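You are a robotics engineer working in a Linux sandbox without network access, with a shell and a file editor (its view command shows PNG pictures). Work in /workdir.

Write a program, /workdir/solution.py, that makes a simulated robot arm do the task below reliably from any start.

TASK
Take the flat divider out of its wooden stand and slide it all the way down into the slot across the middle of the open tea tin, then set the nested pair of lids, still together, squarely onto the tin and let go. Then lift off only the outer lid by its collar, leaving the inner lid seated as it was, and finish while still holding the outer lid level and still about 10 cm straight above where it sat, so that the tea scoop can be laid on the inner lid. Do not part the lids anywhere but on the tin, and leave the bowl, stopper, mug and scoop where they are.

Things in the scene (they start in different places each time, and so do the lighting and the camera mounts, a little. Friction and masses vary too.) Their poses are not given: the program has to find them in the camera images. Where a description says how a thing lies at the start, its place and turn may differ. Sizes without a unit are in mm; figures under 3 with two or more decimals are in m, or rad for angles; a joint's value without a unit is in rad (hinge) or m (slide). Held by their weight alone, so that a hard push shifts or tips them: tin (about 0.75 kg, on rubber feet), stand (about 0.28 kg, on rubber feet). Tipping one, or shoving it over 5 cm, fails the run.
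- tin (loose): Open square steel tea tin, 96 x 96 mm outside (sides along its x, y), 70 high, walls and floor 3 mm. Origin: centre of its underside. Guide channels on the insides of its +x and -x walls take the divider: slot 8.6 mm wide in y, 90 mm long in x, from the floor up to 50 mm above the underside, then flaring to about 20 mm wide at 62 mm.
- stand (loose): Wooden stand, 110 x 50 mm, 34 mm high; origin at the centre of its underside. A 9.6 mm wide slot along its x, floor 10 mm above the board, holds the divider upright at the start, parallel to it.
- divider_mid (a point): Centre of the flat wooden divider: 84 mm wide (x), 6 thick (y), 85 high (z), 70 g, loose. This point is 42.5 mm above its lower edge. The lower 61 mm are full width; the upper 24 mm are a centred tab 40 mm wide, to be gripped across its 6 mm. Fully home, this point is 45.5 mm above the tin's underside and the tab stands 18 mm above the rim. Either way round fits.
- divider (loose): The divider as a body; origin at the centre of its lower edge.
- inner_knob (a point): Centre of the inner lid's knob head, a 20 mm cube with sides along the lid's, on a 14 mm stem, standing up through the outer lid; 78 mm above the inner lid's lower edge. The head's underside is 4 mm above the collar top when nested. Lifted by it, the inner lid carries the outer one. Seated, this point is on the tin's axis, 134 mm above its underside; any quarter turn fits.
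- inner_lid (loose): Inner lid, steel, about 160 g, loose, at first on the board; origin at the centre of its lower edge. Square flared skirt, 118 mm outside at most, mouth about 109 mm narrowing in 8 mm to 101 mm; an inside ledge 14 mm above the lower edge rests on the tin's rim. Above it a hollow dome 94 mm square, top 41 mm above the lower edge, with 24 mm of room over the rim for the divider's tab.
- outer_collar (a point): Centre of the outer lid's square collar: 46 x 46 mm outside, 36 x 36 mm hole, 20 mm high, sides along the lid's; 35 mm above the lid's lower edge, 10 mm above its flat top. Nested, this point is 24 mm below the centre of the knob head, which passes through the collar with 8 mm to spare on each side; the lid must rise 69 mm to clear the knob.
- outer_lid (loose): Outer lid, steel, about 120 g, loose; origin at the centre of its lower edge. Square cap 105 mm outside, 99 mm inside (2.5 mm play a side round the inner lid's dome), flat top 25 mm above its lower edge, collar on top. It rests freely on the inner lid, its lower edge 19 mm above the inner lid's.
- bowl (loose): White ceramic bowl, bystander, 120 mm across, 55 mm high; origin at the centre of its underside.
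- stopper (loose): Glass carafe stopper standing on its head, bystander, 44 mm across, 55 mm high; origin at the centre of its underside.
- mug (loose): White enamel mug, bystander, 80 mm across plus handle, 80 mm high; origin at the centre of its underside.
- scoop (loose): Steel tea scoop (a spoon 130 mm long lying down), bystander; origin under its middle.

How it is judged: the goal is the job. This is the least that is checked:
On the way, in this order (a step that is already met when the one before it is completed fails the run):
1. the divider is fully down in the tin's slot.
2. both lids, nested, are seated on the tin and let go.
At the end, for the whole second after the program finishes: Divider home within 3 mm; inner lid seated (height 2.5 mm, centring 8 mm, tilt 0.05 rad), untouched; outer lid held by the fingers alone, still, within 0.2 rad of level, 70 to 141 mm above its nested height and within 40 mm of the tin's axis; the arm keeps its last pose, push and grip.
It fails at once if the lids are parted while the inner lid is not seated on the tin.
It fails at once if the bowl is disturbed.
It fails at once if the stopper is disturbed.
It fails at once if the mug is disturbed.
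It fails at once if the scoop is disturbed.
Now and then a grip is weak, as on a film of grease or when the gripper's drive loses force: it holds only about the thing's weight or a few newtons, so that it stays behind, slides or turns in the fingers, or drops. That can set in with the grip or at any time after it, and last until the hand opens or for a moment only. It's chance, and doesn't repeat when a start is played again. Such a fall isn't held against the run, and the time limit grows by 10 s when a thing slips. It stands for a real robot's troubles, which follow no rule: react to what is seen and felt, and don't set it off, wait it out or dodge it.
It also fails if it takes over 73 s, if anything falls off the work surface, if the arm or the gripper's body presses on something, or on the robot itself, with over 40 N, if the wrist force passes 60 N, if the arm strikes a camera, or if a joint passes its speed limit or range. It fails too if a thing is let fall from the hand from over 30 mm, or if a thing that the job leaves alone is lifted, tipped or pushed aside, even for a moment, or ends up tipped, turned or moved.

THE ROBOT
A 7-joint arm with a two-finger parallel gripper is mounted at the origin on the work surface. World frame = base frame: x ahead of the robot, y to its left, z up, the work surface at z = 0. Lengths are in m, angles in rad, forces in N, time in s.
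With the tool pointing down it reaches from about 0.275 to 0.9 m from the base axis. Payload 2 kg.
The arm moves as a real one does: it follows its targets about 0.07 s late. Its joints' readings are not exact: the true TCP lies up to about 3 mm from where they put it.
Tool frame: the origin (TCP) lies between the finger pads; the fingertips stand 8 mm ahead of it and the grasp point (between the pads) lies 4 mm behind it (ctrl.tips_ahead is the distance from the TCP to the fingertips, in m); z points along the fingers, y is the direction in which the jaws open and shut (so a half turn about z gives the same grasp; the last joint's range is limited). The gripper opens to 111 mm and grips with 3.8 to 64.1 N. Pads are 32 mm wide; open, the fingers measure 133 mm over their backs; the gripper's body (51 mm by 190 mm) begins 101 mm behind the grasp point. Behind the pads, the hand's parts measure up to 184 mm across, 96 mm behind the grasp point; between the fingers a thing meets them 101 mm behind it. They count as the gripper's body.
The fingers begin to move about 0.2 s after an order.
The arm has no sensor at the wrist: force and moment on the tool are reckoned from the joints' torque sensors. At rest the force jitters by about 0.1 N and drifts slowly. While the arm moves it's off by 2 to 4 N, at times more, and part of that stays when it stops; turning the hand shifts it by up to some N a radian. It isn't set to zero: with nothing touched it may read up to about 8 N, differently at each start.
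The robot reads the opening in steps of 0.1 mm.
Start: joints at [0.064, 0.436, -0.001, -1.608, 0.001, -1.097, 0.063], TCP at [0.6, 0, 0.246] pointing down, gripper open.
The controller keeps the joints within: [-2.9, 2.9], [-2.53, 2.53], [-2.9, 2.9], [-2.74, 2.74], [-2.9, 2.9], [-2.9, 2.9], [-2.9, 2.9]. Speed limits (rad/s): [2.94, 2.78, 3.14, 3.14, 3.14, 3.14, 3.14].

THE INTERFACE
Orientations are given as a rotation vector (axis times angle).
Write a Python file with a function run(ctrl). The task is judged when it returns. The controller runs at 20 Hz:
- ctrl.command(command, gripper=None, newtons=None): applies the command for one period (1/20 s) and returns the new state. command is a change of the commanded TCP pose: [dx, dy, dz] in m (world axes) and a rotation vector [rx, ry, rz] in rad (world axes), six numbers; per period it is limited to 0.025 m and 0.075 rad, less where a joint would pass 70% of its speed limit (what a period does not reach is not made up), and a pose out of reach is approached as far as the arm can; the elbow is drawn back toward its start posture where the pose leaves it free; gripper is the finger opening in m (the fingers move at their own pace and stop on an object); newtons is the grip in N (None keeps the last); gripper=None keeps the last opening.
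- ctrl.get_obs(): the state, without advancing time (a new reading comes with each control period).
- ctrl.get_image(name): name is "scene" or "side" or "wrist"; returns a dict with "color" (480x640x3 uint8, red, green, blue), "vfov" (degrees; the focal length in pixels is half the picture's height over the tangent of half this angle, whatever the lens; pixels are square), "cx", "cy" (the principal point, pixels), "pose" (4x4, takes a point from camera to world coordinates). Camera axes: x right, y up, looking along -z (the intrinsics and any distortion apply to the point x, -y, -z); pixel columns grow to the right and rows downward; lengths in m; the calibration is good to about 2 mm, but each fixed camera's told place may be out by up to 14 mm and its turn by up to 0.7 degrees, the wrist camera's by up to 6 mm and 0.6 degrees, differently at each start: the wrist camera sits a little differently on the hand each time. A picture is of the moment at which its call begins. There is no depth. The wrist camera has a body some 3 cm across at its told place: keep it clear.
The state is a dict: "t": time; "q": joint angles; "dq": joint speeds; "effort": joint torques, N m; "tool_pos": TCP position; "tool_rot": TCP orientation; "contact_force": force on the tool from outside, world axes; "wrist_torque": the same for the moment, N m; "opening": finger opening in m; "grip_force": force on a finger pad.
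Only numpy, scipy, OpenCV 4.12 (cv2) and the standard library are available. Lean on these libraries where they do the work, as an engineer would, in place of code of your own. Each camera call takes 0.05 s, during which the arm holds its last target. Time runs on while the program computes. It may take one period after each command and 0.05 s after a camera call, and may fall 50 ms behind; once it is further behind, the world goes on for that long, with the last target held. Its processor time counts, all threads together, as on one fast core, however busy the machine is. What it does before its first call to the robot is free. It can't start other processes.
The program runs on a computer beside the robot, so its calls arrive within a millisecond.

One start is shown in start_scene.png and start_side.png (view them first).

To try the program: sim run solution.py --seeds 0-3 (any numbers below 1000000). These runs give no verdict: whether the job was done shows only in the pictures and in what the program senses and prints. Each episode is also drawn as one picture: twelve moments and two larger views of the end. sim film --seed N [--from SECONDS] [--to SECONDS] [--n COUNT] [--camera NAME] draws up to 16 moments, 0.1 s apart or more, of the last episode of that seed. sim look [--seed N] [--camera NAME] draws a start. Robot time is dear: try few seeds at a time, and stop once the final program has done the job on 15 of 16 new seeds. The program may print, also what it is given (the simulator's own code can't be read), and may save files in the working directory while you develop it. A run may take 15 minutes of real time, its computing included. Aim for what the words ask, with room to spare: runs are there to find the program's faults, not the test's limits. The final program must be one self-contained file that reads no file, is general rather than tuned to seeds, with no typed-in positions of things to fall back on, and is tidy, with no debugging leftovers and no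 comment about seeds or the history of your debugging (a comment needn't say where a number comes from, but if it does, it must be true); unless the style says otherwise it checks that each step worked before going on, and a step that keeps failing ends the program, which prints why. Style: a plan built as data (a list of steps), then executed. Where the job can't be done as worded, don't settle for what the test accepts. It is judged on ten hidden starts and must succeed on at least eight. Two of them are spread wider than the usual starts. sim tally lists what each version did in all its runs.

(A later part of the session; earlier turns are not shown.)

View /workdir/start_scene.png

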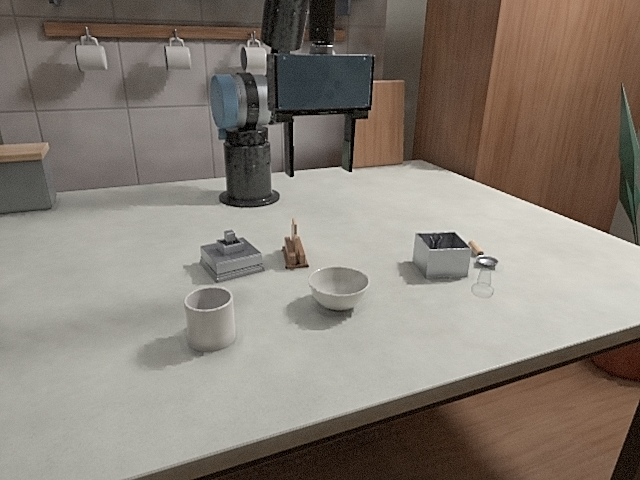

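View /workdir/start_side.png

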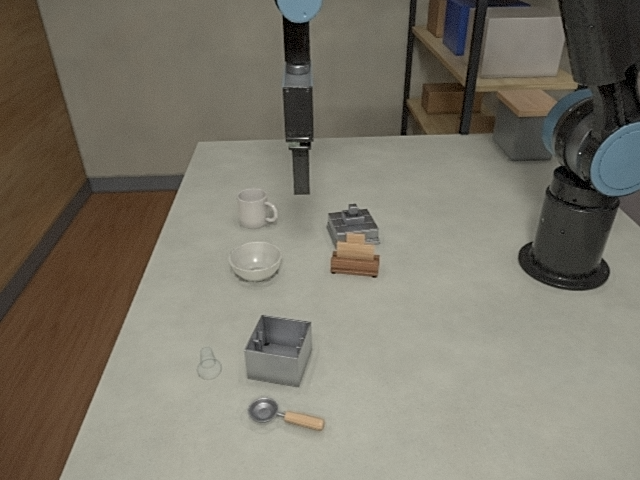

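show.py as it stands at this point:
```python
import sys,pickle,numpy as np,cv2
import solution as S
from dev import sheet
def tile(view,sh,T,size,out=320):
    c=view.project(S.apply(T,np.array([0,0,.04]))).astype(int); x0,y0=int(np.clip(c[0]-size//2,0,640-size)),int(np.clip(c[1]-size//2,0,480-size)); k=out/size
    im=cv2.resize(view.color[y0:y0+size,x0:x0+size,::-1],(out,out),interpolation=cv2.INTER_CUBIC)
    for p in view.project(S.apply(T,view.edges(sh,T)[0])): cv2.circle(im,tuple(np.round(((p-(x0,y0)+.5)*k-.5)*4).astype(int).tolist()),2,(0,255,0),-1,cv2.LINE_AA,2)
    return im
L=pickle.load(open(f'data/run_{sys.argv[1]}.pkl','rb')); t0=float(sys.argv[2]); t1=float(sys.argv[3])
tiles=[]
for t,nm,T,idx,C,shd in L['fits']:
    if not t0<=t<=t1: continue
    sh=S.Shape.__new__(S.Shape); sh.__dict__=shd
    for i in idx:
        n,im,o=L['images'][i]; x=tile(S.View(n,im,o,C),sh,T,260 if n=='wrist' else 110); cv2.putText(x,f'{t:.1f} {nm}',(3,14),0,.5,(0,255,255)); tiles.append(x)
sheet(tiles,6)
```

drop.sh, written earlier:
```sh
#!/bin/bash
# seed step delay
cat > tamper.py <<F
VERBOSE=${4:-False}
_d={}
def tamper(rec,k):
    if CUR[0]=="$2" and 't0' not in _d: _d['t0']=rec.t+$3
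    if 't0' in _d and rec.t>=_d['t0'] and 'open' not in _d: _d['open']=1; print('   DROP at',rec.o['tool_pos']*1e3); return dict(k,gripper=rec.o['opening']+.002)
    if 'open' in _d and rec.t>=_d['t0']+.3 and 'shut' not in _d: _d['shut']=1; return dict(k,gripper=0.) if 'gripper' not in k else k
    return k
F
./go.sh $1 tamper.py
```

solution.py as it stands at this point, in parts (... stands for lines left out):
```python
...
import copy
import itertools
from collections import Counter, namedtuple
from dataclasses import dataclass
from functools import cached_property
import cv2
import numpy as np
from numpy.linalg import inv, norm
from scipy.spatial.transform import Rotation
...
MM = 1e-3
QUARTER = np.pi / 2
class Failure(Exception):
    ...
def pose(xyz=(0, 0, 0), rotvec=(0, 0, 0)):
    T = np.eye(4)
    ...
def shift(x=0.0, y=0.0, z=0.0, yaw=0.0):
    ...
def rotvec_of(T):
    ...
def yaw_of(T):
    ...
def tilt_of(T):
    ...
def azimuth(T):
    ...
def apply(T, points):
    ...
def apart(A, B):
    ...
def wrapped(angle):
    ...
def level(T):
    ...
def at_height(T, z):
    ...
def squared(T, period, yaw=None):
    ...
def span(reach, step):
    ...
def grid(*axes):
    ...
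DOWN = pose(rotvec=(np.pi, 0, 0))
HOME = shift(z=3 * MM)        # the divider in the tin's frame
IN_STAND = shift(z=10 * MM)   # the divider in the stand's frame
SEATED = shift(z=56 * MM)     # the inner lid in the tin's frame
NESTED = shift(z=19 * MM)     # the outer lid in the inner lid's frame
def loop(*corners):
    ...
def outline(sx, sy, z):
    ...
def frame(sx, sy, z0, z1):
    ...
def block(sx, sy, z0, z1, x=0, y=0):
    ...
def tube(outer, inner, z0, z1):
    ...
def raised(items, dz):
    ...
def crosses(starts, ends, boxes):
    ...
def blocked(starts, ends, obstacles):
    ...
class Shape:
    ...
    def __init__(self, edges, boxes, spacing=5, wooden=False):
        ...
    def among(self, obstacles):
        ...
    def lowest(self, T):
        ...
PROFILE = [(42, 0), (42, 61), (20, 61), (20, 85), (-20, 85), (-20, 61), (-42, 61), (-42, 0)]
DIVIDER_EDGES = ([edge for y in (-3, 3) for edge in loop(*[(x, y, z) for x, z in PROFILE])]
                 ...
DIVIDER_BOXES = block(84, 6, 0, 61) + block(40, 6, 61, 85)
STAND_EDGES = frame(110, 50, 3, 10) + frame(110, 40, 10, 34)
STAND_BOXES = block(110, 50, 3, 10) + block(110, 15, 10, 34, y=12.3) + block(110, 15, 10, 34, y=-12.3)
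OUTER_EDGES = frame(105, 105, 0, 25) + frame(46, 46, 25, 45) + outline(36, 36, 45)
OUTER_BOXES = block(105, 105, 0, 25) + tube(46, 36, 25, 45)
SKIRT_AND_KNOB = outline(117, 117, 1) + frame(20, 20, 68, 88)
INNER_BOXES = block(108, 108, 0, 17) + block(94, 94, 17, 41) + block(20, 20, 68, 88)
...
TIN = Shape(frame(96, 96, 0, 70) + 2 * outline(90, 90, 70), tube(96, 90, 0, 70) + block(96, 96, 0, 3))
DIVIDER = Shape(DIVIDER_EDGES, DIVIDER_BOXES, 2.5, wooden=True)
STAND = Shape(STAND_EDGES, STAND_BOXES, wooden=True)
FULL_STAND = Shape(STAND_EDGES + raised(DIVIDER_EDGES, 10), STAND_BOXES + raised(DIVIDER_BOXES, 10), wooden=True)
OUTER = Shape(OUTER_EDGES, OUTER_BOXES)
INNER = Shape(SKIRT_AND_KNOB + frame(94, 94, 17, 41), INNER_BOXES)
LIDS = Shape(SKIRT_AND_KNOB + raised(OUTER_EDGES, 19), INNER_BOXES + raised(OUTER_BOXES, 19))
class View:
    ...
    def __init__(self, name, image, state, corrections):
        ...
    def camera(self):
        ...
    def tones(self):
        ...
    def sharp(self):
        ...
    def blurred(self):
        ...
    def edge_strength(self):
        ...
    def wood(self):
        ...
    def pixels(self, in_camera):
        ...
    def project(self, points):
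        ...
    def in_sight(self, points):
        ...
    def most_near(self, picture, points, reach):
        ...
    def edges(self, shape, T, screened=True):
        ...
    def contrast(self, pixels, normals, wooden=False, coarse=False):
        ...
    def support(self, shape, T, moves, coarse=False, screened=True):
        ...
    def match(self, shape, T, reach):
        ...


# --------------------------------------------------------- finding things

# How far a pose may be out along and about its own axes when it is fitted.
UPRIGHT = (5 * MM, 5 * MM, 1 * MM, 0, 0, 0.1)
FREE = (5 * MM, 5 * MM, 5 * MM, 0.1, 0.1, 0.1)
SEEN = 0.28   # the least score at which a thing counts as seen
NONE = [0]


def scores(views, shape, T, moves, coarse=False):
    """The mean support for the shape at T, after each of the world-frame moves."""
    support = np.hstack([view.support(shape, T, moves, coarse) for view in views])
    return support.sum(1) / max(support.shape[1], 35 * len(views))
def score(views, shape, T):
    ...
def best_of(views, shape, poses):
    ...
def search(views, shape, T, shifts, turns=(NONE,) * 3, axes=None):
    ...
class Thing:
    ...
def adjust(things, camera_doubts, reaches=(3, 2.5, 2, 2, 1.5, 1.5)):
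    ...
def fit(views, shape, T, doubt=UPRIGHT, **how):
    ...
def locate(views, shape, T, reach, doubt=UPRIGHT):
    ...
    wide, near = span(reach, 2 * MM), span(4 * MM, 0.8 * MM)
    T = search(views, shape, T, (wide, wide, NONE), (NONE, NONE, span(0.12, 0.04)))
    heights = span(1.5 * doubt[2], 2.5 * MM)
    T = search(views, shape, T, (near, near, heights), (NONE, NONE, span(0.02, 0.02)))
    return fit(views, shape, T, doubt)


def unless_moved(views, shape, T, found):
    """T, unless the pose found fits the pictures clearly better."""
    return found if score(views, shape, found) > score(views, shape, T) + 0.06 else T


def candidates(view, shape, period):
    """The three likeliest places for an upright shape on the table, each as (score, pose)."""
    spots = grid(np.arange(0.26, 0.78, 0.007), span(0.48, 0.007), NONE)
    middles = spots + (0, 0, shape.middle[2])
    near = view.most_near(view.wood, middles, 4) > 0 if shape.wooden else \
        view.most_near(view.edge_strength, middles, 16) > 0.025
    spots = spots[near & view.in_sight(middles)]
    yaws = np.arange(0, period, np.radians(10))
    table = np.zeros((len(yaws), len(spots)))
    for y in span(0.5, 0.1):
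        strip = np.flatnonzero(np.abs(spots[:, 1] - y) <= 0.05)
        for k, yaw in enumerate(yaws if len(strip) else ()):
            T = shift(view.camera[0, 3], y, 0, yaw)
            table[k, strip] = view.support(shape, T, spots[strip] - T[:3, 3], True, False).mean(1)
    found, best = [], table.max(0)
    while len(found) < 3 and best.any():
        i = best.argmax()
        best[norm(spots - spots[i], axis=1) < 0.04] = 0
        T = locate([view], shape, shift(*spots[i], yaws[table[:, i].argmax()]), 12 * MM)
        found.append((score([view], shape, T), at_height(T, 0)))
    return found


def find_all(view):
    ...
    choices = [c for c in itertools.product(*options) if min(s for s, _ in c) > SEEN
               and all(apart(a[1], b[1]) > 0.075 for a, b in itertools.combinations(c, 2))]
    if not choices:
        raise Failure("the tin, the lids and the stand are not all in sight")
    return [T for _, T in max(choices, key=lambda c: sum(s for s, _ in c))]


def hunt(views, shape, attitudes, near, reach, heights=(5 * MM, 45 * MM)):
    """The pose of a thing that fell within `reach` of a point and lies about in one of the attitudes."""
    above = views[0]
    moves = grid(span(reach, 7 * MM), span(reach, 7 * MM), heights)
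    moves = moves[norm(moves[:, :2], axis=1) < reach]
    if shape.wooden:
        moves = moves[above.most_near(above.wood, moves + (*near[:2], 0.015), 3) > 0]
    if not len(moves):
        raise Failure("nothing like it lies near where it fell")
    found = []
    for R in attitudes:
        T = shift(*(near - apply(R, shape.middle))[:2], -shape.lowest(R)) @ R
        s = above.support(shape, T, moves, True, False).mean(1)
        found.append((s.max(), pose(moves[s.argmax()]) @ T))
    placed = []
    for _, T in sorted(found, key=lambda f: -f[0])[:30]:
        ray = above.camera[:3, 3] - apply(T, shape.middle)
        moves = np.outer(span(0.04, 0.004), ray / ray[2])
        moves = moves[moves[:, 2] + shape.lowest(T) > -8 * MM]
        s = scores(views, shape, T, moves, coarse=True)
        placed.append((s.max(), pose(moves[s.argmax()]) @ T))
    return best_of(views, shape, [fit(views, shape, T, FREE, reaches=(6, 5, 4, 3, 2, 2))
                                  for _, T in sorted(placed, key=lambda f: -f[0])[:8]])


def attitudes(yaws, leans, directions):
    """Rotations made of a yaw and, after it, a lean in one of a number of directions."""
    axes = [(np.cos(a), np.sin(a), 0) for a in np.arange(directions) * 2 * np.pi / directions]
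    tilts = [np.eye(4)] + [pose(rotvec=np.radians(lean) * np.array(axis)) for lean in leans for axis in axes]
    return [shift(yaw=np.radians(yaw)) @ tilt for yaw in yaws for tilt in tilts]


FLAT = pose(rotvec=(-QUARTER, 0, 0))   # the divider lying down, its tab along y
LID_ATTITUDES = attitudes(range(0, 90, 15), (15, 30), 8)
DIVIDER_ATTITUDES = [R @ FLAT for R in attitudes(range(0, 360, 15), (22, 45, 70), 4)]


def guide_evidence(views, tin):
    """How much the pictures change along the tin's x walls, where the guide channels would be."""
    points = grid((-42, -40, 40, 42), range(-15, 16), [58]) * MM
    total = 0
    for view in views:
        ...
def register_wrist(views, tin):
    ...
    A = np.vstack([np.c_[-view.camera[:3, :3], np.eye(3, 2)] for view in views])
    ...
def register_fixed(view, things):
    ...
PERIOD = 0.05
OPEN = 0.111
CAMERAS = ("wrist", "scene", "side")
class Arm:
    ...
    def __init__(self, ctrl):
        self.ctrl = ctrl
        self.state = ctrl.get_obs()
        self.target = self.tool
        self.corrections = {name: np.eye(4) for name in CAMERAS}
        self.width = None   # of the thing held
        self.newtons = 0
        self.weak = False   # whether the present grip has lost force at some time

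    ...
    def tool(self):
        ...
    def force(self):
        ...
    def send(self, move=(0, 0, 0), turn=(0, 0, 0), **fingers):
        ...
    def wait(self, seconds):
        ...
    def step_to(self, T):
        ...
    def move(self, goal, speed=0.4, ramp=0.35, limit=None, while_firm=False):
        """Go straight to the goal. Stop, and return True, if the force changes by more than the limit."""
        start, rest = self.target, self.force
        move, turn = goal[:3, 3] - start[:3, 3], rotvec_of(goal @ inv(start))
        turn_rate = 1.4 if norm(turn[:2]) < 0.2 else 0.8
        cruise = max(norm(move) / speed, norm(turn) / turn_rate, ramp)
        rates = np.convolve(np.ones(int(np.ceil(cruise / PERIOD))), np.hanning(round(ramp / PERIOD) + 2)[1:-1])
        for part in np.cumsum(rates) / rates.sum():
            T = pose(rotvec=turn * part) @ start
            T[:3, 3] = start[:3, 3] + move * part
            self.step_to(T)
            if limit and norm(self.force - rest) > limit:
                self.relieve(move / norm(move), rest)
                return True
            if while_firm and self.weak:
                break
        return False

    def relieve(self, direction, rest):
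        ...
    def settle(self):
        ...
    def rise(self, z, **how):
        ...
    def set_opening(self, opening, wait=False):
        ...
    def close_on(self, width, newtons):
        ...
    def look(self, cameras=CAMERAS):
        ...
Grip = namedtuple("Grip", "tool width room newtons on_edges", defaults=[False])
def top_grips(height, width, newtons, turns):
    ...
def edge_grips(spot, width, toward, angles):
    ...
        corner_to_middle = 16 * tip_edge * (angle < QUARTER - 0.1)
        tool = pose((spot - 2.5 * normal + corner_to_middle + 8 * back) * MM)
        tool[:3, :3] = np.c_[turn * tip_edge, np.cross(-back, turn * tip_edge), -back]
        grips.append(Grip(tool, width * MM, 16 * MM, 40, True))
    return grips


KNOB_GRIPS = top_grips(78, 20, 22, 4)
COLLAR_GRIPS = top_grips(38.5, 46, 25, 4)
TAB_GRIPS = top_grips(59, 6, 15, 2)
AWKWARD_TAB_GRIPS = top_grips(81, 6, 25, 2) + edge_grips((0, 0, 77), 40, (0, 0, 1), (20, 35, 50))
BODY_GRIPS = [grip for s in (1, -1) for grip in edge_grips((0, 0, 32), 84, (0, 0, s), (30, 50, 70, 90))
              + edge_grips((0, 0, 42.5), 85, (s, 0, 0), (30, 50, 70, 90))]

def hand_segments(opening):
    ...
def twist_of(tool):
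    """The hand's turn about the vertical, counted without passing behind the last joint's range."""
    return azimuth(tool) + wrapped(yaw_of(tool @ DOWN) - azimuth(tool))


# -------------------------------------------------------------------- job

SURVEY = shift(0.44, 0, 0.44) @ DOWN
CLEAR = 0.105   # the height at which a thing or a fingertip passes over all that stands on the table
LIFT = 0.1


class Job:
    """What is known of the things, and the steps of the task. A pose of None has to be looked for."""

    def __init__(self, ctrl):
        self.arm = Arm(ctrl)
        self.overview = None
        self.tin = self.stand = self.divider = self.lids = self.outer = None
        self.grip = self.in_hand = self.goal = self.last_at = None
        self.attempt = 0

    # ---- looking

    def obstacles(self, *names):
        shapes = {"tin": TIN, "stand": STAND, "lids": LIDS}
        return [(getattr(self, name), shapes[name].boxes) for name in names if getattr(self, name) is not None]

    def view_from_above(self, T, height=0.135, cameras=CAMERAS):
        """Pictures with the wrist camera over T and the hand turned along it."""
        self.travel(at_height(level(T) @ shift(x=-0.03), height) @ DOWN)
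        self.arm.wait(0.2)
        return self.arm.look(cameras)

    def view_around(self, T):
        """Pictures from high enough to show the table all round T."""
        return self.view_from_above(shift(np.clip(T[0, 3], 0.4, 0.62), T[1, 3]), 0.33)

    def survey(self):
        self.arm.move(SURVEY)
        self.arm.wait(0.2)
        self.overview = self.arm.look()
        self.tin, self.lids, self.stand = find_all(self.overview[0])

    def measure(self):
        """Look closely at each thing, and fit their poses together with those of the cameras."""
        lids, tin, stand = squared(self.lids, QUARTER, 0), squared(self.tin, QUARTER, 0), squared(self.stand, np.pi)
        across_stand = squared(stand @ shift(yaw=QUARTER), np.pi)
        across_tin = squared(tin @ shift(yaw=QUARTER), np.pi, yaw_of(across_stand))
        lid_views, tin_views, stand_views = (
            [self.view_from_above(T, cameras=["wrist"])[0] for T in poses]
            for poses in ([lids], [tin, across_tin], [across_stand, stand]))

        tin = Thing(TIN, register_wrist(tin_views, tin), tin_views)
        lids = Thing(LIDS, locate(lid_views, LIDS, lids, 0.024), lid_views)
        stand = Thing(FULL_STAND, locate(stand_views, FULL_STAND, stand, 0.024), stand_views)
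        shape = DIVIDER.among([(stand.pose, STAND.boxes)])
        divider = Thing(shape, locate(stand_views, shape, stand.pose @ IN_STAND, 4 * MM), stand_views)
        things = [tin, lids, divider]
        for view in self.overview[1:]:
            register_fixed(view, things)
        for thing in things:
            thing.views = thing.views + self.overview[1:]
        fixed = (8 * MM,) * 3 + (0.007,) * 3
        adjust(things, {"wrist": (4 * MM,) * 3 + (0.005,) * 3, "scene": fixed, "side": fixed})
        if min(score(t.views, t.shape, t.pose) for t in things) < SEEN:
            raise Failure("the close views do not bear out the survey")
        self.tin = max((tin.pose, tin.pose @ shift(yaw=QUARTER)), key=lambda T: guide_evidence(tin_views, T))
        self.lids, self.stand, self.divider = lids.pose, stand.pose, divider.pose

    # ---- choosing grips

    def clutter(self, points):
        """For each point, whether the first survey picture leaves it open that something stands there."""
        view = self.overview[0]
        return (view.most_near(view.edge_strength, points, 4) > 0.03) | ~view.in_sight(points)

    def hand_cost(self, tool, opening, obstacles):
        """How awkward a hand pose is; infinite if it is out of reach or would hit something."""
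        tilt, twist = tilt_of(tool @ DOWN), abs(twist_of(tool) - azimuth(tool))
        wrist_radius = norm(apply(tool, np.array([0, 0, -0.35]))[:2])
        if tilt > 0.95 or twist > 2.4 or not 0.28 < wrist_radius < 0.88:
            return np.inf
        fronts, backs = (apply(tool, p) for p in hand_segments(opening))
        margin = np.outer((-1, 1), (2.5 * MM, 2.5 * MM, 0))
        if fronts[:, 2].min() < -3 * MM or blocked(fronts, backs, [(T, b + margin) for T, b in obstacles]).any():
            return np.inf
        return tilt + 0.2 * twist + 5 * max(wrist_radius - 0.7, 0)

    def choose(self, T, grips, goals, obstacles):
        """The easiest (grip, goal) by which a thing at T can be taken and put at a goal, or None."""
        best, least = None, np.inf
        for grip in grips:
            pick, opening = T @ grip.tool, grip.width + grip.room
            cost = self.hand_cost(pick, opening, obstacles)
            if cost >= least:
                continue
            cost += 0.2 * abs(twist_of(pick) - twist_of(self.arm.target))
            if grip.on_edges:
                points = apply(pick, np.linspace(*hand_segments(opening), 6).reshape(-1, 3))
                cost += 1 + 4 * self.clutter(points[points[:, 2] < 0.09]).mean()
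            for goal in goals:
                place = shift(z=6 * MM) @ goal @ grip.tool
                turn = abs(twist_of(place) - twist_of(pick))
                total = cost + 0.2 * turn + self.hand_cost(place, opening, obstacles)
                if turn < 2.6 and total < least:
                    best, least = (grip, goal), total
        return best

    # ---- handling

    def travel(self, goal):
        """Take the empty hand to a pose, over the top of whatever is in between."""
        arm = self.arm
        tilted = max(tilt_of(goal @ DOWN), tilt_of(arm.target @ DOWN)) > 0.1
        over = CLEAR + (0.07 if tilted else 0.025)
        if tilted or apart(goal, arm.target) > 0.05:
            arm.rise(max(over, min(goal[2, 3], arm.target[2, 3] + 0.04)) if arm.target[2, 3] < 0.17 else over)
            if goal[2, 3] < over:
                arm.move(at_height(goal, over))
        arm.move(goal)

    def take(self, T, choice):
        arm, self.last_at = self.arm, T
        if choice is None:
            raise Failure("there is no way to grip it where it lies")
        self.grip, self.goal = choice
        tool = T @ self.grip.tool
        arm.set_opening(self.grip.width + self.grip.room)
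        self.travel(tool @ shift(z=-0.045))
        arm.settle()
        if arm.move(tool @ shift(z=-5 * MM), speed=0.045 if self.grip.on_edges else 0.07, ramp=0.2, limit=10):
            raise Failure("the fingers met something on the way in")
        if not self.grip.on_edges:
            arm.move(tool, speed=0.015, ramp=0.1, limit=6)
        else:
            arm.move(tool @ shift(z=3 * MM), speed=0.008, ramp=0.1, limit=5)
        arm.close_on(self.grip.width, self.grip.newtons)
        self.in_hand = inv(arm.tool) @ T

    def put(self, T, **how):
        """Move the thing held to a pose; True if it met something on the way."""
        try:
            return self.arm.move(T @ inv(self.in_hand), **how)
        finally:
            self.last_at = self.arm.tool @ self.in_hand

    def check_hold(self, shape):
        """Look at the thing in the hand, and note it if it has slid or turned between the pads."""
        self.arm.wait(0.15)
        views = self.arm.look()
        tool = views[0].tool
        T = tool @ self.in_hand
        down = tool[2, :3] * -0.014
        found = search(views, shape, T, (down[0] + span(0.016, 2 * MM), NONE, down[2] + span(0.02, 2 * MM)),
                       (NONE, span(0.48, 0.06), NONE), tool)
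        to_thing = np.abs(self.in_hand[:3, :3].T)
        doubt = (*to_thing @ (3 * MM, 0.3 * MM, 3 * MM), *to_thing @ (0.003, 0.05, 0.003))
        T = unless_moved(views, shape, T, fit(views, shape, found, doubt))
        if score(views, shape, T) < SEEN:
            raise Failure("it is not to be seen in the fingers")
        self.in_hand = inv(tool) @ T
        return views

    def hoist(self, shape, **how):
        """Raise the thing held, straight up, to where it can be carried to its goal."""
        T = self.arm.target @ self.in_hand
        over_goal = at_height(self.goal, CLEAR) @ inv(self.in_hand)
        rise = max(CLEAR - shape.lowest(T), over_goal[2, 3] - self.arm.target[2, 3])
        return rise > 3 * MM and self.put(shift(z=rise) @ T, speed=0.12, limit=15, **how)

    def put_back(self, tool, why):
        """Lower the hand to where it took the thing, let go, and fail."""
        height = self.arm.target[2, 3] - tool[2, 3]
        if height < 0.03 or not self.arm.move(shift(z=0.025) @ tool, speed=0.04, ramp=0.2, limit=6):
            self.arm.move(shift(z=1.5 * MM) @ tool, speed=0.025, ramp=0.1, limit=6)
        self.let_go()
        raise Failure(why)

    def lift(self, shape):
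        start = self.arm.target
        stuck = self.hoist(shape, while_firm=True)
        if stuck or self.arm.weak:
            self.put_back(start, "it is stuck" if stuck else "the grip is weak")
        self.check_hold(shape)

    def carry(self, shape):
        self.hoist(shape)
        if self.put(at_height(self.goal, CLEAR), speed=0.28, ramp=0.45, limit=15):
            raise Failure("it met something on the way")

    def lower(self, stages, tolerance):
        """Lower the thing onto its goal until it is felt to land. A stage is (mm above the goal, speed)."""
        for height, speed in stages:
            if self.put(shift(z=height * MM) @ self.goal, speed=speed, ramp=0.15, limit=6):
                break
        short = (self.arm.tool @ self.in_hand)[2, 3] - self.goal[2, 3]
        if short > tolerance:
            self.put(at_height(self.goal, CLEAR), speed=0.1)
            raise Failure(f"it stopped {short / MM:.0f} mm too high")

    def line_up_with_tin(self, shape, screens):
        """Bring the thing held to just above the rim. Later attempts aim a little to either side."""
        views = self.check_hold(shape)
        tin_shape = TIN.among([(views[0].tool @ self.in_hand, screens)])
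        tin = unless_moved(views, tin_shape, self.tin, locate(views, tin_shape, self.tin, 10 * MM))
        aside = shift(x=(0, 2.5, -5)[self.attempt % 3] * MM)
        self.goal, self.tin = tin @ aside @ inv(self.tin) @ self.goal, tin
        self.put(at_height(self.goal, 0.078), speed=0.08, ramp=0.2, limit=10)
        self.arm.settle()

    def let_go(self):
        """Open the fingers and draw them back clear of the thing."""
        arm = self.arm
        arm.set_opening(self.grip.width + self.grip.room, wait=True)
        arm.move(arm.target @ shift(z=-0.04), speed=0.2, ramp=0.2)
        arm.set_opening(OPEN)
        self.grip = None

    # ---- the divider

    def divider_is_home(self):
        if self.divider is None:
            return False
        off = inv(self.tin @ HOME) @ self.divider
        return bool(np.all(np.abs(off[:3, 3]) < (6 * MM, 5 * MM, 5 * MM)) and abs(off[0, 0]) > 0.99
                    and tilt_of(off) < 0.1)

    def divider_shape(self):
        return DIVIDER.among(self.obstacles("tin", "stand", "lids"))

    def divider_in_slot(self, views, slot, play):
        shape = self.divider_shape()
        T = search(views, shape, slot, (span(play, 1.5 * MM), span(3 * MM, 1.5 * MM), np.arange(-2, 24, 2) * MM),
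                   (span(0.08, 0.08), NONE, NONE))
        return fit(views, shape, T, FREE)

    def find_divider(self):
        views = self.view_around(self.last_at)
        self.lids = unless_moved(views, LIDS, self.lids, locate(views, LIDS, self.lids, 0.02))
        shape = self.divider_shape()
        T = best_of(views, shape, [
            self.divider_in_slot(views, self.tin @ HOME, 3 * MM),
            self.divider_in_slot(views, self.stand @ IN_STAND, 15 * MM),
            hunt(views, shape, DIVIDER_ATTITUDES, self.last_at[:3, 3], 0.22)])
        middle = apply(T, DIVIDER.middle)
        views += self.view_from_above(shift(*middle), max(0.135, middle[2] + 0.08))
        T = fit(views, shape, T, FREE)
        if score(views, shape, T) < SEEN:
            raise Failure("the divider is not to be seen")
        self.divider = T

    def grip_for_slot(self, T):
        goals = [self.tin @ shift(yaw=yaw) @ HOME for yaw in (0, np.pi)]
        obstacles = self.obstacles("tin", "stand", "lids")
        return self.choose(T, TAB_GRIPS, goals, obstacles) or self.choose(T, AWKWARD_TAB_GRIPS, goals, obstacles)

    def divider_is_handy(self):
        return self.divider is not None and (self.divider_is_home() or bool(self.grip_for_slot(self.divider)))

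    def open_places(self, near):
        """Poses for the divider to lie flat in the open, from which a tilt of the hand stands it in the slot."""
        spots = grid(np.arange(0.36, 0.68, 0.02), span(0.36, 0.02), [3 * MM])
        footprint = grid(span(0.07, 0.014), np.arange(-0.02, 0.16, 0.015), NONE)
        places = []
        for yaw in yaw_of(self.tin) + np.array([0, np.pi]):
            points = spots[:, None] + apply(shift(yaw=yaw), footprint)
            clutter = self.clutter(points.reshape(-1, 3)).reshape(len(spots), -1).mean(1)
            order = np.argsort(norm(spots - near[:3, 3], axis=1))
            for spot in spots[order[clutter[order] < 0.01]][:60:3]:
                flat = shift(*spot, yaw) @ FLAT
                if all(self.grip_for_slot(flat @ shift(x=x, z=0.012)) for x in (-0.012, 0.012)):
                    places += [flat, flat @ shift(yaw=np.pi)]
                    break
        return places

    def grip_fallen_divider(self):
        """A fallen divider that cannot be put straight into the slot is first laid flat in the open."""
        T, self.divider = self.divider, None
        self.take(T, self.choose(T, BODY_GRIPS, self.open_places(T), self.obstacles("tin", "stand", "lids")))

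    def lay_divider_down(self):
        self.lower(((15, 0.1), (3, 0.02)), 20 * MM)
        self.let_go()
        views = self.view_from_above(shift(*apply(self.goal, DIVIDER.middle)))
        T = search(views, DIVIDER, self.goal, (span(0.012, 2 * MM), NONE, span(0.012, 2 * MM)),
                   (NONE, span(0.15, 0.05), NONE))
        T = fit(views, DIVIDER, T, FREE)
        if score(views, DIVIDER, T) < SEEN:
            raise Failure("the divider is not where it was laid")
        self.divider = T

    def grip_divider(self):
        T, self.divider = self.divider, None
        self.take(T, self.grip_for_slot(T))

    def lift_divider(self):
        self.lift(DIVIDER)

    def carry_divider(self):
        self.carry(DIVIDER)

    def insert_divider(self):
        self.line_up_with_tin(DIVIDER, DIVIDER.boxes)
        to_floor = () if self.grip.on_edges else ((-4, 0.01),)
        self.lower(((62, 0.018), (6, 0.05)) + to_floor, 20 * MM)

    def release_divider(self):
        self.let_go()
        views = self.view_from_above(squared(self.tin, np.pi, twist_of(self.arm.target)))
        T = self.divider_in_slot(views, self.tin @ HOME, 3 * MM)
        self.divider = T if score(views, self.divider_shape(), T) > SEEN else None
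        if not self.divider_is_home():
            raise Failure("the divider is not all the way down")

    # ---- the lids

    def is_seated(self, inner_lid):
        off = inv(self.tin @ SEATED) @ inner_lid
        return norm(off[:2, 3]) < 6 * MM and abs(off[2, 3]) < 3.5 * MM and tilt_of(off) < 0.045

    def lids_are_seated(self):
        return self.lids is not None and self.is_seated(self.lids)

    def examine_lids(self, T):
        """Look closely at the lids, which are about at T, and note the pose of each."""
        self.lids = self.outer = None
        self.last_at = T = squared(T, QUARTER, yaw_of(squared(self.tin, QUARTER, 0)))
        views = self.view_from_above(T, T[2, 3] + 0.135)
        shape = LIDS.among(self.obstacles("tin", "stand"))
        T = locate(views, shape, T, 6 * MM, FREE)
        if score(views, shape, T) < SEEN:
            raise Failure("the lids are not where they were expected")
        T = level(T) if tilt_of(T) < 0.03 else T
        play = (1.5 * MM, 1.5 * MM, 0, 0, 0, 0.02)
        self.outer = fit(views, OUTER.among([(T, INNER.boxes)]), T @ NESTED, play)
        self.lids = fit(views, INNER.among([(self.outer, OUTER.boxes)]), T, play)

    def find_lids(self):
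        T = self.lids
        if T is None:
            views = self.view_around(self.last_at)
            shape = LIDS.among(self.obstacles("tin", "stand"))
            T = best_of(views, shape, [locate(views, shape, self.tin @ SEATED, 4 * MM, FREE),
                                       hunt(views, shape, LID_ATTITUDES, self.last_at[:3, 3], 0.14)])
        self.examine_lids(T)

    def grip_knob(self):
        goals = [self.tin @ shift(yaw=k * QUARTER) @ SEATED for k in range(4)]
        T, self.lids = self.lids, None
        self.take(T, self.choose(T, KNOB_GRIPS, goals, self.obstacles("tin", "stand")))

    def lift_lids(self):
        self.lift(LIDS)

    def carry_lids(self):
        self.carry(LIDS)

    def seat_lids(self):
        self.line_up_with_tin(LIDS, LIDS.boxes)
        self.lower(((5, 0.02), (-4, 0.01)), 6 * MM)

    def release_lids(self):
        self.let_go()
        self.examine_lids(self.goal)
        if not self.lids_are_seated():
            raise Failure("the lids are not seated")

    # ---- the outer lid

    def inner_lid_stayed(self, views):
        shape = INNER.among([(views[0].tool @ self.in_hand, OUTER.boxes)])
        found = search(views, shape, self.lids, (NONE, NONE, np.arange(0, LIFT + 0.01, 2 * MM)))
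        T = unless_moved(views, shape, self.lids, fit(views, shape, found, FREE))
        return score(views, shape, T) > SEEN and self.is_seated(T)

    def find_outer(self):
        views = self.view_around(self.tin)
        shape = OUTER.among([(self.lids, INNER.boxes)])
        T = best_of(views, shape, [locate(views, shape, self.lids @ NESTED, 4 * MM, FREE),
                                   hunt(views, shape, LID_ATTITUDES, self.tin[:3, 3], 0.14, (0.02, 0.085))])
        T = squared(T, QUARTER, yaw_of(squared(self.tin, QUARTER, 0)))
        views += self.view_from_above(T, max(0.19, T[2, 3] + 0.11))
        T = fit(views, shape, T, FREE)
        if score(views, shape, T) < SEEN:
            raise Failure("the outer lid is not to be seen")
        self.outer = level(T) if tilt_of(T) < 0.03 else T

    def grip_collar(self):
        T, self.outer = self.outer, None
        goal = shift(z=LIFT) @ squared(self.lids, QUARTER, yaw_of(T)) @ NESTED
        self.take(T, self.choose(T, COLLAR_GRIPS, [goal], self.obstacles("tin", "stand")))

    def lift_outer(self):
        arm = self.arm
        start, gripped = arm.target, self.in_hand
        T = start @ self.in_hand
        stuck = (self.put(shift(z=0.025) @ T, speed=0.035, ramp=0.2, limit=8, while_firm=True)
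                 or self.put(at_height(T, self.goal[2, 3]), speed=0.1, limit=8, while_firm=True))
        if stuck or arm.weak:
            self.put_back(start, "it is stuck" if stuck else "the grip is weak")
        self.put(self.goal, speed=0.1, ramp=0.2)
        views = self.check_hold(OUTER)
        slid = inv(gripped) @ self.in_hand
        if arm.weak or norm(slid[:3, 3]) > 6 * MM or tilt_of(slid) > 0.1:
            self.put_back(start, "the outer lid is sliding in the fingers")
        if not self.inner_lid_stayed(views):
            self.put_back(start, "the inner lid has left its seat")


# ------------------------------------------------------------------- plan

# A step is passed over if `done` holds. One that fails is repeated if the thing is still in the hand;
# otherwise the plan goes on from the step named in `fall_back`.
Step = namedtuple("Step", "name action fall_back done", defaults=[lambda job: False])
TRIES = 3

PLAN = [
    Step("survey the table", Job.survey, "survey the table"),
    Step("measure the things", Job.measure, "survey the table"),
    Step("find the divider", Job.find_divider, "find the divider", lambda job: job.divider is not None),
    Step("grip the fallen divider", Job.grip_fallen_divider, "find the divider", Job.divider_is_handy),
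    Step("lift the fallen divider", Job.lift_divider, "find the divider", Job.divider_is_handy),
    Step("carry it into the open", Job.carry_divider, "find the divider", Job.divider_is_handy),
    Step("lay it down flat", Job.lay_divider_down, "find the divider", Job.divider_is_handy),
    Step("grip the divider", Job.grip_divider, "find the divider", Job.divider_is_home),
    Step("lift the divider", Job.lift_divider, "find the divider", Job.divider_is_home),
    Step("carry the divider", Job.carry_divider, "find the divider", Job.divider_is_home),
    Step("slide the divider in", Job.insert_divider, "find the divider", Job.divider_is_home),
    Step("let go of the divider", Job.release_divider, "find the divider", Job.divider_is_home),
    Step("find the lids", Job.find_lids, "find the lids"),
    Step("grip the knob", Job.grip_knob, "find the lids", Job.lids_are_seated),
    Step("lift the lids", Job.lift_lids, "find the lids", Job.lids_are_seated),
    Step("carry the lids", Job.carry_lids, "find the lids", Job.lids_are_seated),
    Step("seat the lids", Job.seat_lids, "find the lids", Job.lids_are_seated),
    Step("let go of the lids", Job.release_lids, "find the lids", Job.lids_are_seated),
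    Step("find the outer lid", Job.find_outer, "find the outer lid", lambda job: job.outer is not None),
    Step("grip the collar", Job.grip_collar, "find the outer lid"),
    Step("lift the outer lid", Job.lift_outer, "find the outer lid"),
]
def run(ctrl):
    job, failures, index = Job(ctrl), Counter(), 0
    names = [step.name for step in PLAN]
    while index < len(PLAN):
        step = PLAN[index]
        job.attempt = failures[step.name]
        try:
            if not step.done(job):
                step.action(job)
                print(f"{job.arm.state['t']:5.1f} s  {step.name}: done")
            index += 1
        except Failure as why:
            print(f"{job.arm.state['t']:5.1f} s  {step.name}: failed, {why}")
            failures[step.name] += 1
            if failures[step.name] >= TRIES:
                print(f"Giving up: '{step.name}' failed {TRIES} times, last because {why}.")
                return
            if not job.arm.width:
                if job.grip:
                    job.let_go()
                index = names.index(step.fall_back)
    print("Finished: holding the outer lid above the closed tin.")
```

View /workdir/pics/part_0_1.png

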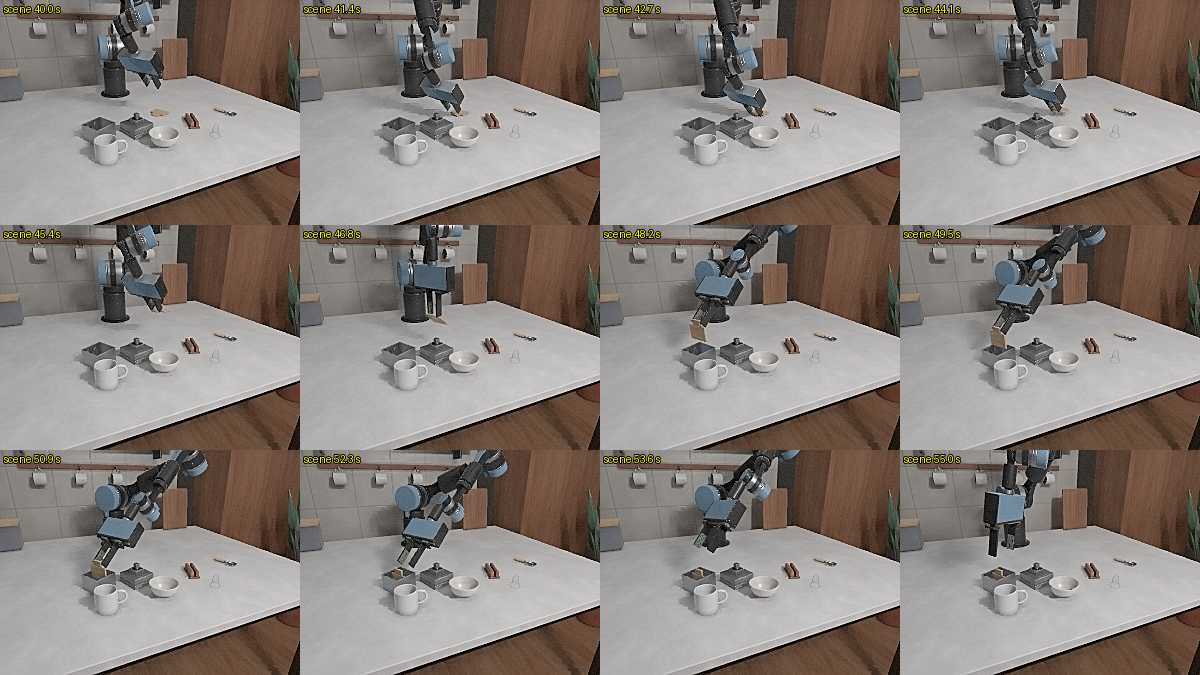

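```bash
cd /workdir; python3 - <<'E'
s=open('solution.py').read()
def rep(a,b,n=1):
    global s
    assert s.count(a)>=1,a
    s=s.replace(a,b)
def between(a,b,new):
    global s
    i=s.index(a); j=s.index(b,i); s=s[:i]+new+s[j:]
rep("SEEN = 0.28   # the least score at which a thing counts as seen\n","SEEN, WELL_SEEN = 0.28, 0.42   # scores: below the first a pose is rejected, above the second it is trusted\n")
rep("grid(np.arange(0.26, 0.78, 0.007), span(0.48, 0.007), NONE)","grid(np.arange(0.22, 0.82, 0.007), span(0.6, 0.007), NONE)")
rep("for y in span(0.5, 0.1):","for y in span(0.6, 0.1):")
rep('''def unless_moved(''','''def relocate(views, shape, T):
    """The pose of a shape that has come to rest a few millimetres from T."""
    near = span(8 * MM, 2 * MM)
    T = search(views, shape, T, (near, near, near), (NONE, NONE, span(0.1, 0.05)), pose(apply(T, shape.middle)))
    return fit(views, shape, T, FREE)


def unless_moved(''')
rep("def hunt(views, shape, attitudes, near, reach, heights=(5 * MM, 45 * MM)):","def hunt(views, shape, near, attitudes, reach, heights):")
rep('''    """The pose of a thing that fell within `reach` of a point and lies about in one of the attitudes."""''','''    """The pose of a fallen thing: within `reach` of a point, and about in one of the attitudes and heights.

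    The first view, from above, ranks the attitudes; all views then settle the height and the exact pose.
    """''')
rep('''LID_ATTITUDES = attitudes(range(0, 90, 15), (15, 30), 8)
DIVIDER_ATTITUDES = [R @ FLAT for R in attitudes(range(0, 360, 15), (22, 45, 70), 4)]
''','''Fall = namedtuple("Fall", "attitudes reach heights")
DIVIDER_FALL = Fall([R @ FLAT for R in attitudes(range(0, 360, 15), (22, 45, 70), 4)], 0.22, (0.005, 0.045))
LIDS_FALL = Fall(attitudes(range(0, 90, 15), (15, 30), 8), 0.14, (0.005, 0.05))
OUTER_FALL = LIDS_FALL._replace(heights=(0.02, 0.085))
''')
rep("turn_rate = 1.4 if norm(turn[:2]) < 0.2 else 0.8","turn_rate = 1.4 if norm(turn[:2]) < 0.2 else 1.1")
rep('''                self.relieve(move / norm(move), rest)
''','''                self.bump = self.force - rest
                self.relieve(move / norm(move), rest)
''')
rep('''        self.newtons = 0
''','''        self.newtons = 0
        self.bump = None    # the force that last stopped a move
''')
rep("top_grips(78, 20, 22, 4)","top_grips(78, 20, 25, 4)")
between("SURVEY = shift(0.44","class Job:",'''SURVEY_POSES = [shift(x, 0, z) @ DOWN for x, z in ((0.45, 0.5), (0.55, 0.5), (0.4, 0.42), (0.5, 0.58))]
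CLEAR = 0.105        # the height at which a carried thing passes over all that stands on the table
LIFT = 0.1           # of the outer lid, at the end
LAST_REGRIP = 62     # seconds; later than this there is no time to grip the outer lid anew


''')
between("        self.grip = self.in_hand","    # ---- looking",'''        self.grip = self.goal = None
        self.in_hand = None      # the held thing's pose in the tool frame
        self.taken_from = None   # where it lay when it was gripped
        self.last_at = None      # where it was last known to be
        self.misses = 0          # failed landings with the present grip
        self.attempt = 0         # earlier failures of the present step
        self.surveys = itertools.cycle(SURVEY_POSES)

''')
rep("        self.attempt = 0         # earlier failures of the present step\n","")
rep("        job.attempt = failures[step.name]\n","")
between("    def view_around","    def measure",'''    def close_look(self, shape, T):
        yaw = np.clip(twist_of(self.arm.target), azimuth(T) - 1, azimuth(T) + 1)
        middle = squared(shift(*apply(T, shape.middle), yaw_of(T)), QUARTER, yaw)
        return self.view_from_above(middle, max(self.skyline(), apply(T, shape.points)[:, 2].max()) + 0.04)

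    def find(self, shape, expected, places, fall):
        """Look for a thing where it is expected, if anywhere; then in its usual places and round where it fell."""
        if expected is not None:
            views = self.close_look(shape, expected)
            T = relocate(views, shape, expected)
            if score(views, shape, T) > WELL_SEEN:
                return views, T
            places, self.last_at = places + [T], expected
        near = self.last_at[:3, 3]
        views = self.view_from_above(shift(np.clip(near[0], 0.4, 0.62), near[1]), 0.33)
        T = best_of(views, shape, [relocate(views, shape, T) for T in places] + [hunt(views, shape, near, *fall)])
        views += self.close_look(shape, T)
        T = fit(views, shape, T, FREE)
        if score(views, shape, T) < SEEN:
            raise Failure("it is not to be seen")
        return views, T

    def left_behind(self):
        """The pose that the last thing gripped was taken from, if it was lost or let go over that place."""
        return self.taken_from if apart(self.taken_from, self.last_at) < 0.015 else None

    def survey(self):
        self.arm.set_opening(0.01)
        self.arm.move(next(self.surveys))
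        self.arm.wait(0.2)
        self.overview = self.arm.look()
        self.arm.set_opening(OPEN)
        self.arm.corrections.update({name: np.eye(4) for name in CAMERAS})
        self.tin, self.lids, self.stand = find_all(self.overview[0])

''')
rep("for t in things) < SEEN:\n            raise Failure(\"the close","for t in things) < (SEEN + WELL_SEEN) / 2:\n            raise Failure(\"the close")
between("    def travel(self","    def take(self",'''    def skyline(self):
        """The height of the tallest thing on the table."""
        return 0.095 if self.lids is None else max(0.095, self.lids[2, 3] + 0.088)

    def travel(self, goal):
        """Take the empty hand to a pose, over the top of whatever is in between."""
        arm = self.arm
        tilted = max(tilt_of(goal @ DOWN), tilt_of(arm.target @ DOWN)) > 0.1
        over = self.skyline() + (0.07 if tilted else 0.035)
        if tilted or apart(goal, arm.target) > 0.05:
            arm.rise(over)
            if goal[2, 3] < over:
                arm.move(at_height(goal, over))
        arm.move(goal)

''')
rep('''        arm, self.last_at = self.arm, T
''','''        arm = self.arm
        self.taken_from, self.last_at, self.misses = T, T, 0
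''')
rep('''        T = unless_moved(views, shape, T, fit(views, shape, found, doubt))
        if score(views, shape, T) < SEEN:
            raise Failure("it is not to be seen in the fingers")
        self.in_hand = inv(tool) @ T
''','''        self.in_hand = inv(tool) @ unless_moved(views, shape, T, fit(views, shape, found, doubt))
''')
rep('''    return found if score(views, shape, found) > score(views, shape, T) + 0.06 else T''','''    return found if score(views, shape, found) > max(SEEN, score(views, shape, T) + 0.06) else T''')
between("    def lower(self","    def let_go",'''    def lower(self, stages, tolerance):
        """Lower the thing onto its goal until it is felt to land, giving way where a flare pushes it aside.

        A stage is (height above the goal in mm, speed).
        """
        stages, yielded = list(stages), 0
        while stages:
            height, speed = stages[0]
            if not self.put(shift(z=height * MM) @ self.goal, speed=speed, ramp=0.15, limit=6):
                stages.pop(0)
                continue
            aside = self.arm.bump * (1, 1, 0)
            if norm(aside) < 0.6 * self.arm.bump[2] or yielded == 6:
                break
            nudge = pose(aside / norm(aside) * MM)
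            self.goal, yielded = nudge @ self.goal, yielded + 1
            self.arm.move(nudge @ self.arm.target, ramp=0.1)
        short = self.last_at[2, 3] - self.goal[2, 3]
        if short > tolerance:
            self.misses += 1
            self.put(shift(z=CLEAR - self.last_at[2, 3]) @ self.arm.target @ self.in_hand, speed=0.1)
            raise Failure(f"it stopped {short / MM:.0f} mm too high")

    def line_up_with_tin(self, shape):
        """Bring the thing held to just above the rim. After a miss, aim a little to one side, then the other."""
        views = self.check_hold(shape)
        partly_hidden = TIN.among([(views[0].tool @ self.in_hand, shape.boxes)])
        tin = unless_moved(views, partly_hidden, self.tin, locate(views, partly_hidden, self.tin, 10 * MM))
        aside = shift(x={1: 2.5, 2: -5}.get(self.misses, 0) * MM)
        self.goal, self.tin = tin @ aside @ inv(self.tin) @ self.goal, tin
        self.put(at_height(self.goal, self.tin[2, 3] + 0.078), speed=0.08, ramp=0.2, limit=10)
        self.arm.settle()

''')
rep("self.line_up_with_tin(DIVIDER, DIVIDER.boxes)","self.line_up_with_tin(DIVIDER)")
rep("self.line_up_with_tin(LIDS, LIDS.boxes)","self.line_up_with_tin(LIDS)")
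between("    def divider_in_slot","    def grip_for_slot",'''    def find_divider(self, expected=None):
        expected = self.left_behind() if expected is None else expected
        places = [self.tin @ HOME, self.stand @ IN_STAND]
        _, self.divider = self.find(self.divider_shape(), expected, places, DIVIDER_FALL)

''')
rep('''    def divider_shape(self):
        return DIVIDER.among(self.obstacles("tin", "stand", "lids"))

''','')
rep("self.find(self.divider_shape(), expected","self.find(DIVIDER.among(self.obstacles(\"tin\", \"stand\", \"lids\")), expected")
between("        views = self.view_from_above(shift(*apply(self.goal","    def grip_divider",'''        self.find_divider(self.goal)

''')
between("        views = self.view_from_above(squared(self.tin, np.pi","        if not self.divider_is_home",'''        self.find_divider(self.goal)
''')
between("    def examine_lids","    def grip_knob",'''    def find_lids(self):
        expected = self.left_behind() if self.lids is None else self.lids
        shape = LIDS.among(self.obstacles("tin", "stand"))
        views, T = self.find(shape, expected, [self.tin @ SEATED], LIDS_FALL)
        T = level(T) if tilt_of(T) < 0.03 else T
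        play = (1.5 * MM, 1.5 * MM, 0, 0, 0, 0.02)
        self.outer = fit(views, OUTER.among([(T, INNER.boxes)]), T @ NESTED, play)
        self.lids = fit(views, INNER.among([(self.outer, OUTER.boxes)]), T, play)

''')
rep('''        self.examine_lids(self.goal)
''','''        self.lids = self.goal
        self.find_lids()
''')
between("    def find_outer","    def grip_collar",'''    def find_outer(self):
        shape = OUTER.among([(self.lids, INNER.boxes)] + self.obstacles("tin", "stand"))
        _, T = self.find(shape, self.lids @ NESTED, [], OUTER_FALL)
        self.outer = level(T) if tilt_of(T) < 0.03 else T

''')
between("    def lift_outer","# ------------------------------------------------------------------- plan",'''    def lift_outer(self):
        arm = self.arm
        start, gripped, may_regrip = arm.target, self.in_hand, arm.state["t"] < LAST_REGRIP
        T = start @ gripped
        for height, speed in ((T[2, 3] + 0.025, 0.035), (self.goal[2, 3], 0.1)):
            if self.put(at_height(T, height), speed=speed, ramp=0.25, limit=8, while_firm=may_regrip):
                self.put_back(start, "it is stuck")
            if may_regrip and arm.weak:
                self.put_back(start, "the grip is weak")
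        self.put(self.goal, speed=0.1, ramp=0.2)
        views = self.check_hold(OUTER)
        nested = shift(z=-LIFT) @ self.goal @ inv(self.in_hand)
        if not self.inner_lid_stayed(views):
            self.put_back(nested, "the inner lid has left its seat")
        slid = inv(gripped) @ self.in_hand
        if norm(slid[:3, 3]) > 3 * MM or tilt_of(slid) > 0.05:
            self.put(self.goal, speed=0.1, ramp=0.2)
            if may_regrip:
                self.put_back(nested, "the outer lid is sliding in the fingers")
        arm.wait(PERIOD)
        if may_regrip and arm.weak:
            self.put_back(nested, "the grip is weak")


''')
rep("TRIES = 3","TRIES = 4")
open('solution.py','w').write(s)
E
./drop.sh 2 "carry the lids" 0.5 True
```

```text
seed 2: ran (62.61 s, 7.71 s of it while the program computed)
  peaks (forces smoothed over 0.04 s; joint_speed as a share of its limit): {'wrist_N': 16.31, 'joint_speed': 0.48}
  printed:
      1.5 s  survey the table: done
            seen <genexpr> TIN [556.9 -20.3  -0.9] r[ -0.   -0.  -27.7] sc 0.71
            seen <genexpr> LIDS [440.8 135.6  -1. ] r[ -0.    0.  -17.2] sc 0.56
            seen <genexpr> DIVIDER [ 589.1 -243.2    9.2] r[ -0.   -0.  -30.9] sc 0.56
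      9.4 s  measure the things: done
            take at [ 589.1 -243.2    9.2] r[ -0.   -0.  -30.9] width 0.006 tilts 0 0 goal [556.9 -20.3   2.1] r[ -0.   -0.  -27.7]
     12.3 s  grip the divider: done
            moved? DIVIDER False [ 0.2 -0.2 -0.5] r[-0.  -0.2  0. ] 0.60 0.60
     13.7 s  lift the divider: done
     15.0 s  carry the divider: done
            moved? DIVIDER False [ 0.8 -0.3  0.2] r[ 0.1 -0.6 -0.1] 0.58 0.59
            moved? TIN False [0.3 0.3 0.2] r[-0. -0. -0.] 0.67 0.66
            short 0.4
     19.4 s  slide the divider in: done
            seen find DIVIDER [556.1 -19.8   2.2] r[  0.6   0.9 -28.4] sc 0.60
     21.2 s  let go of the divider: done
            seen find LIDS [441.1 135.3  -1.1] r[ -0.3  -0.3 -17.1] sc 0.56
     22.4 s  find the lids: done
            take at [440.7 136.   -1.1] r[ -0.   0. -17.] width 0.02 tilts 0 0 goal [556.9 -20.3  55.1] r[ -0.   -0.  -27.7]
     25.2 s  grip the knob: done
            moved? LIDS False [-0.2 -0.4  0.4] r[ 0.2  0.3 -0.2] 0.59 0.60
     26.7 s  lift the lids: done
       DROP at [444.7 131.3 184.6]
     27.7 s  carry the lids: failed, it slipped out of the fingers
            seen find LIDS [402.2  87.1  38.4] r[14.9 -5.3 68.6] sc 0.33
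     31.8 s  find the lids: done
            take at [403.3  87.5  38.4] r[15.  -5.1 67.5] width 0.02 tilts 15 0 goal [556.9 -20.3  55.1] r[-0.   0.  62.3]
     35.4 s  grip the knob: failed, the fingers stopped at 0.5 mm, not at 20 mm
            seen find LIDS [403.9  87.5  37.9] r[14.5 -6.2 67.9] sc 0.34
            seen find LIDS [411.2  88.7  40.3] r[-1.9  0.3 65. ] sc 0.39
     41.5 s  find the lids: done
            take at [410.6  87.5  40.4] r[-1.9  0.3 64.4] width 0.02 tilts 2 0 goal [556.9 -20.3  55.1] r[-0.   0.  62.3]
     44.2 s  grip the knob: failed, the fingers stopped at 0.5 mm, not at 20 mm
            seen find LIDS [411.8  89.8  38.5] r[-2.  -0.8 64.3] sc 0.36
            seen find LIDS [408.4  90.1  41.7] r[ 0.9  2.3 64.4] sc 0.38
     49.7 s  find the lids: done
            take at [407.7  88.4  41.8] r[ 0.9  2.3 64.7] width 0.02 tilts 2 0 goal [556.9 -20.3  55.1] r[-0.   0.  62.3]
     52.9 s  grip the knob: failed, the fingers stopped at 0.5 mm, not at 20 mm
            seen find LIDS [411.7  89.   34.9] r[ 2.3  2.  64. ] sc 0.39
            seen find LIDS [405.8  89.6  51.2] r[-0.7  3.  64.3] sc 0.38
     58.2 s  find the lids: done
            take at [404.7  88.4  51.3] r[-0.8  3.  63.4] width 0.02 tilts 3 0 goal [556.9 -20.3  55.1] r[-0.   0.  62.3]
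     61.3 s  grip the knob: failed, the fingers stopped at 0.5 mm, not at 20 mm
    Giving up: 'grip the knob' failed 4 times, last because the fingers stopped at 0.5 mm, not at 20 mm.
    log 4e2b grip 12.2:15 19.7:0 25.1:25 27.4:0 short [0.4]
seed 2 drawn, picture: /workdir/pics/film_36_2.png
1 run
```

```bash
cd /workdir; python3 show.py 4e2b 28 33; sim film --seed 2 --from 27.2 --to 28.3 --n 12 --camera side
```

View /workdir/m.png

```text
picture: /workdir/pics/part_1_2.png
```

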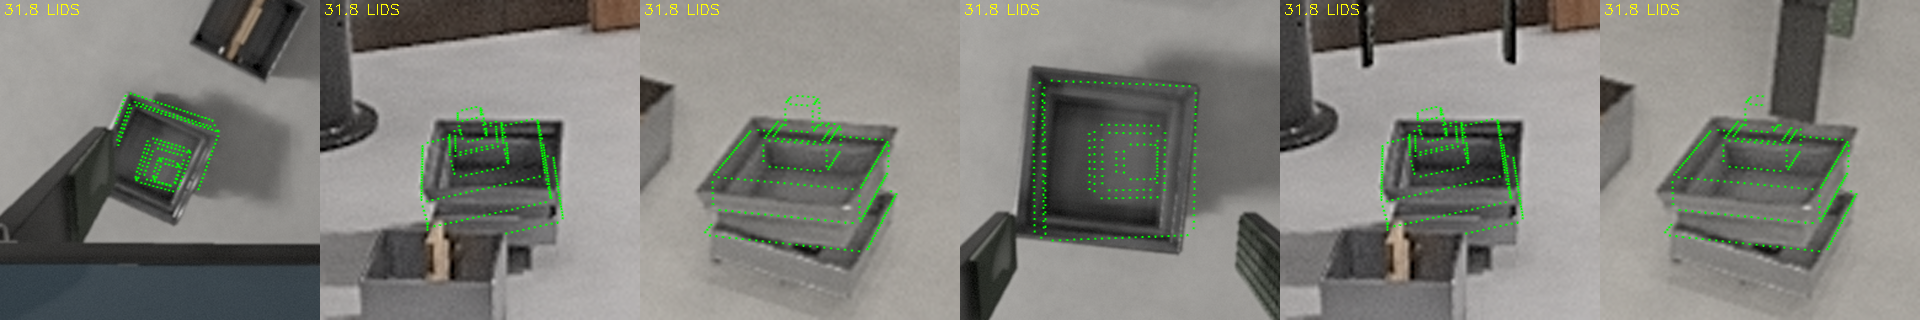

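View /workdir/pics/part_1_2.png

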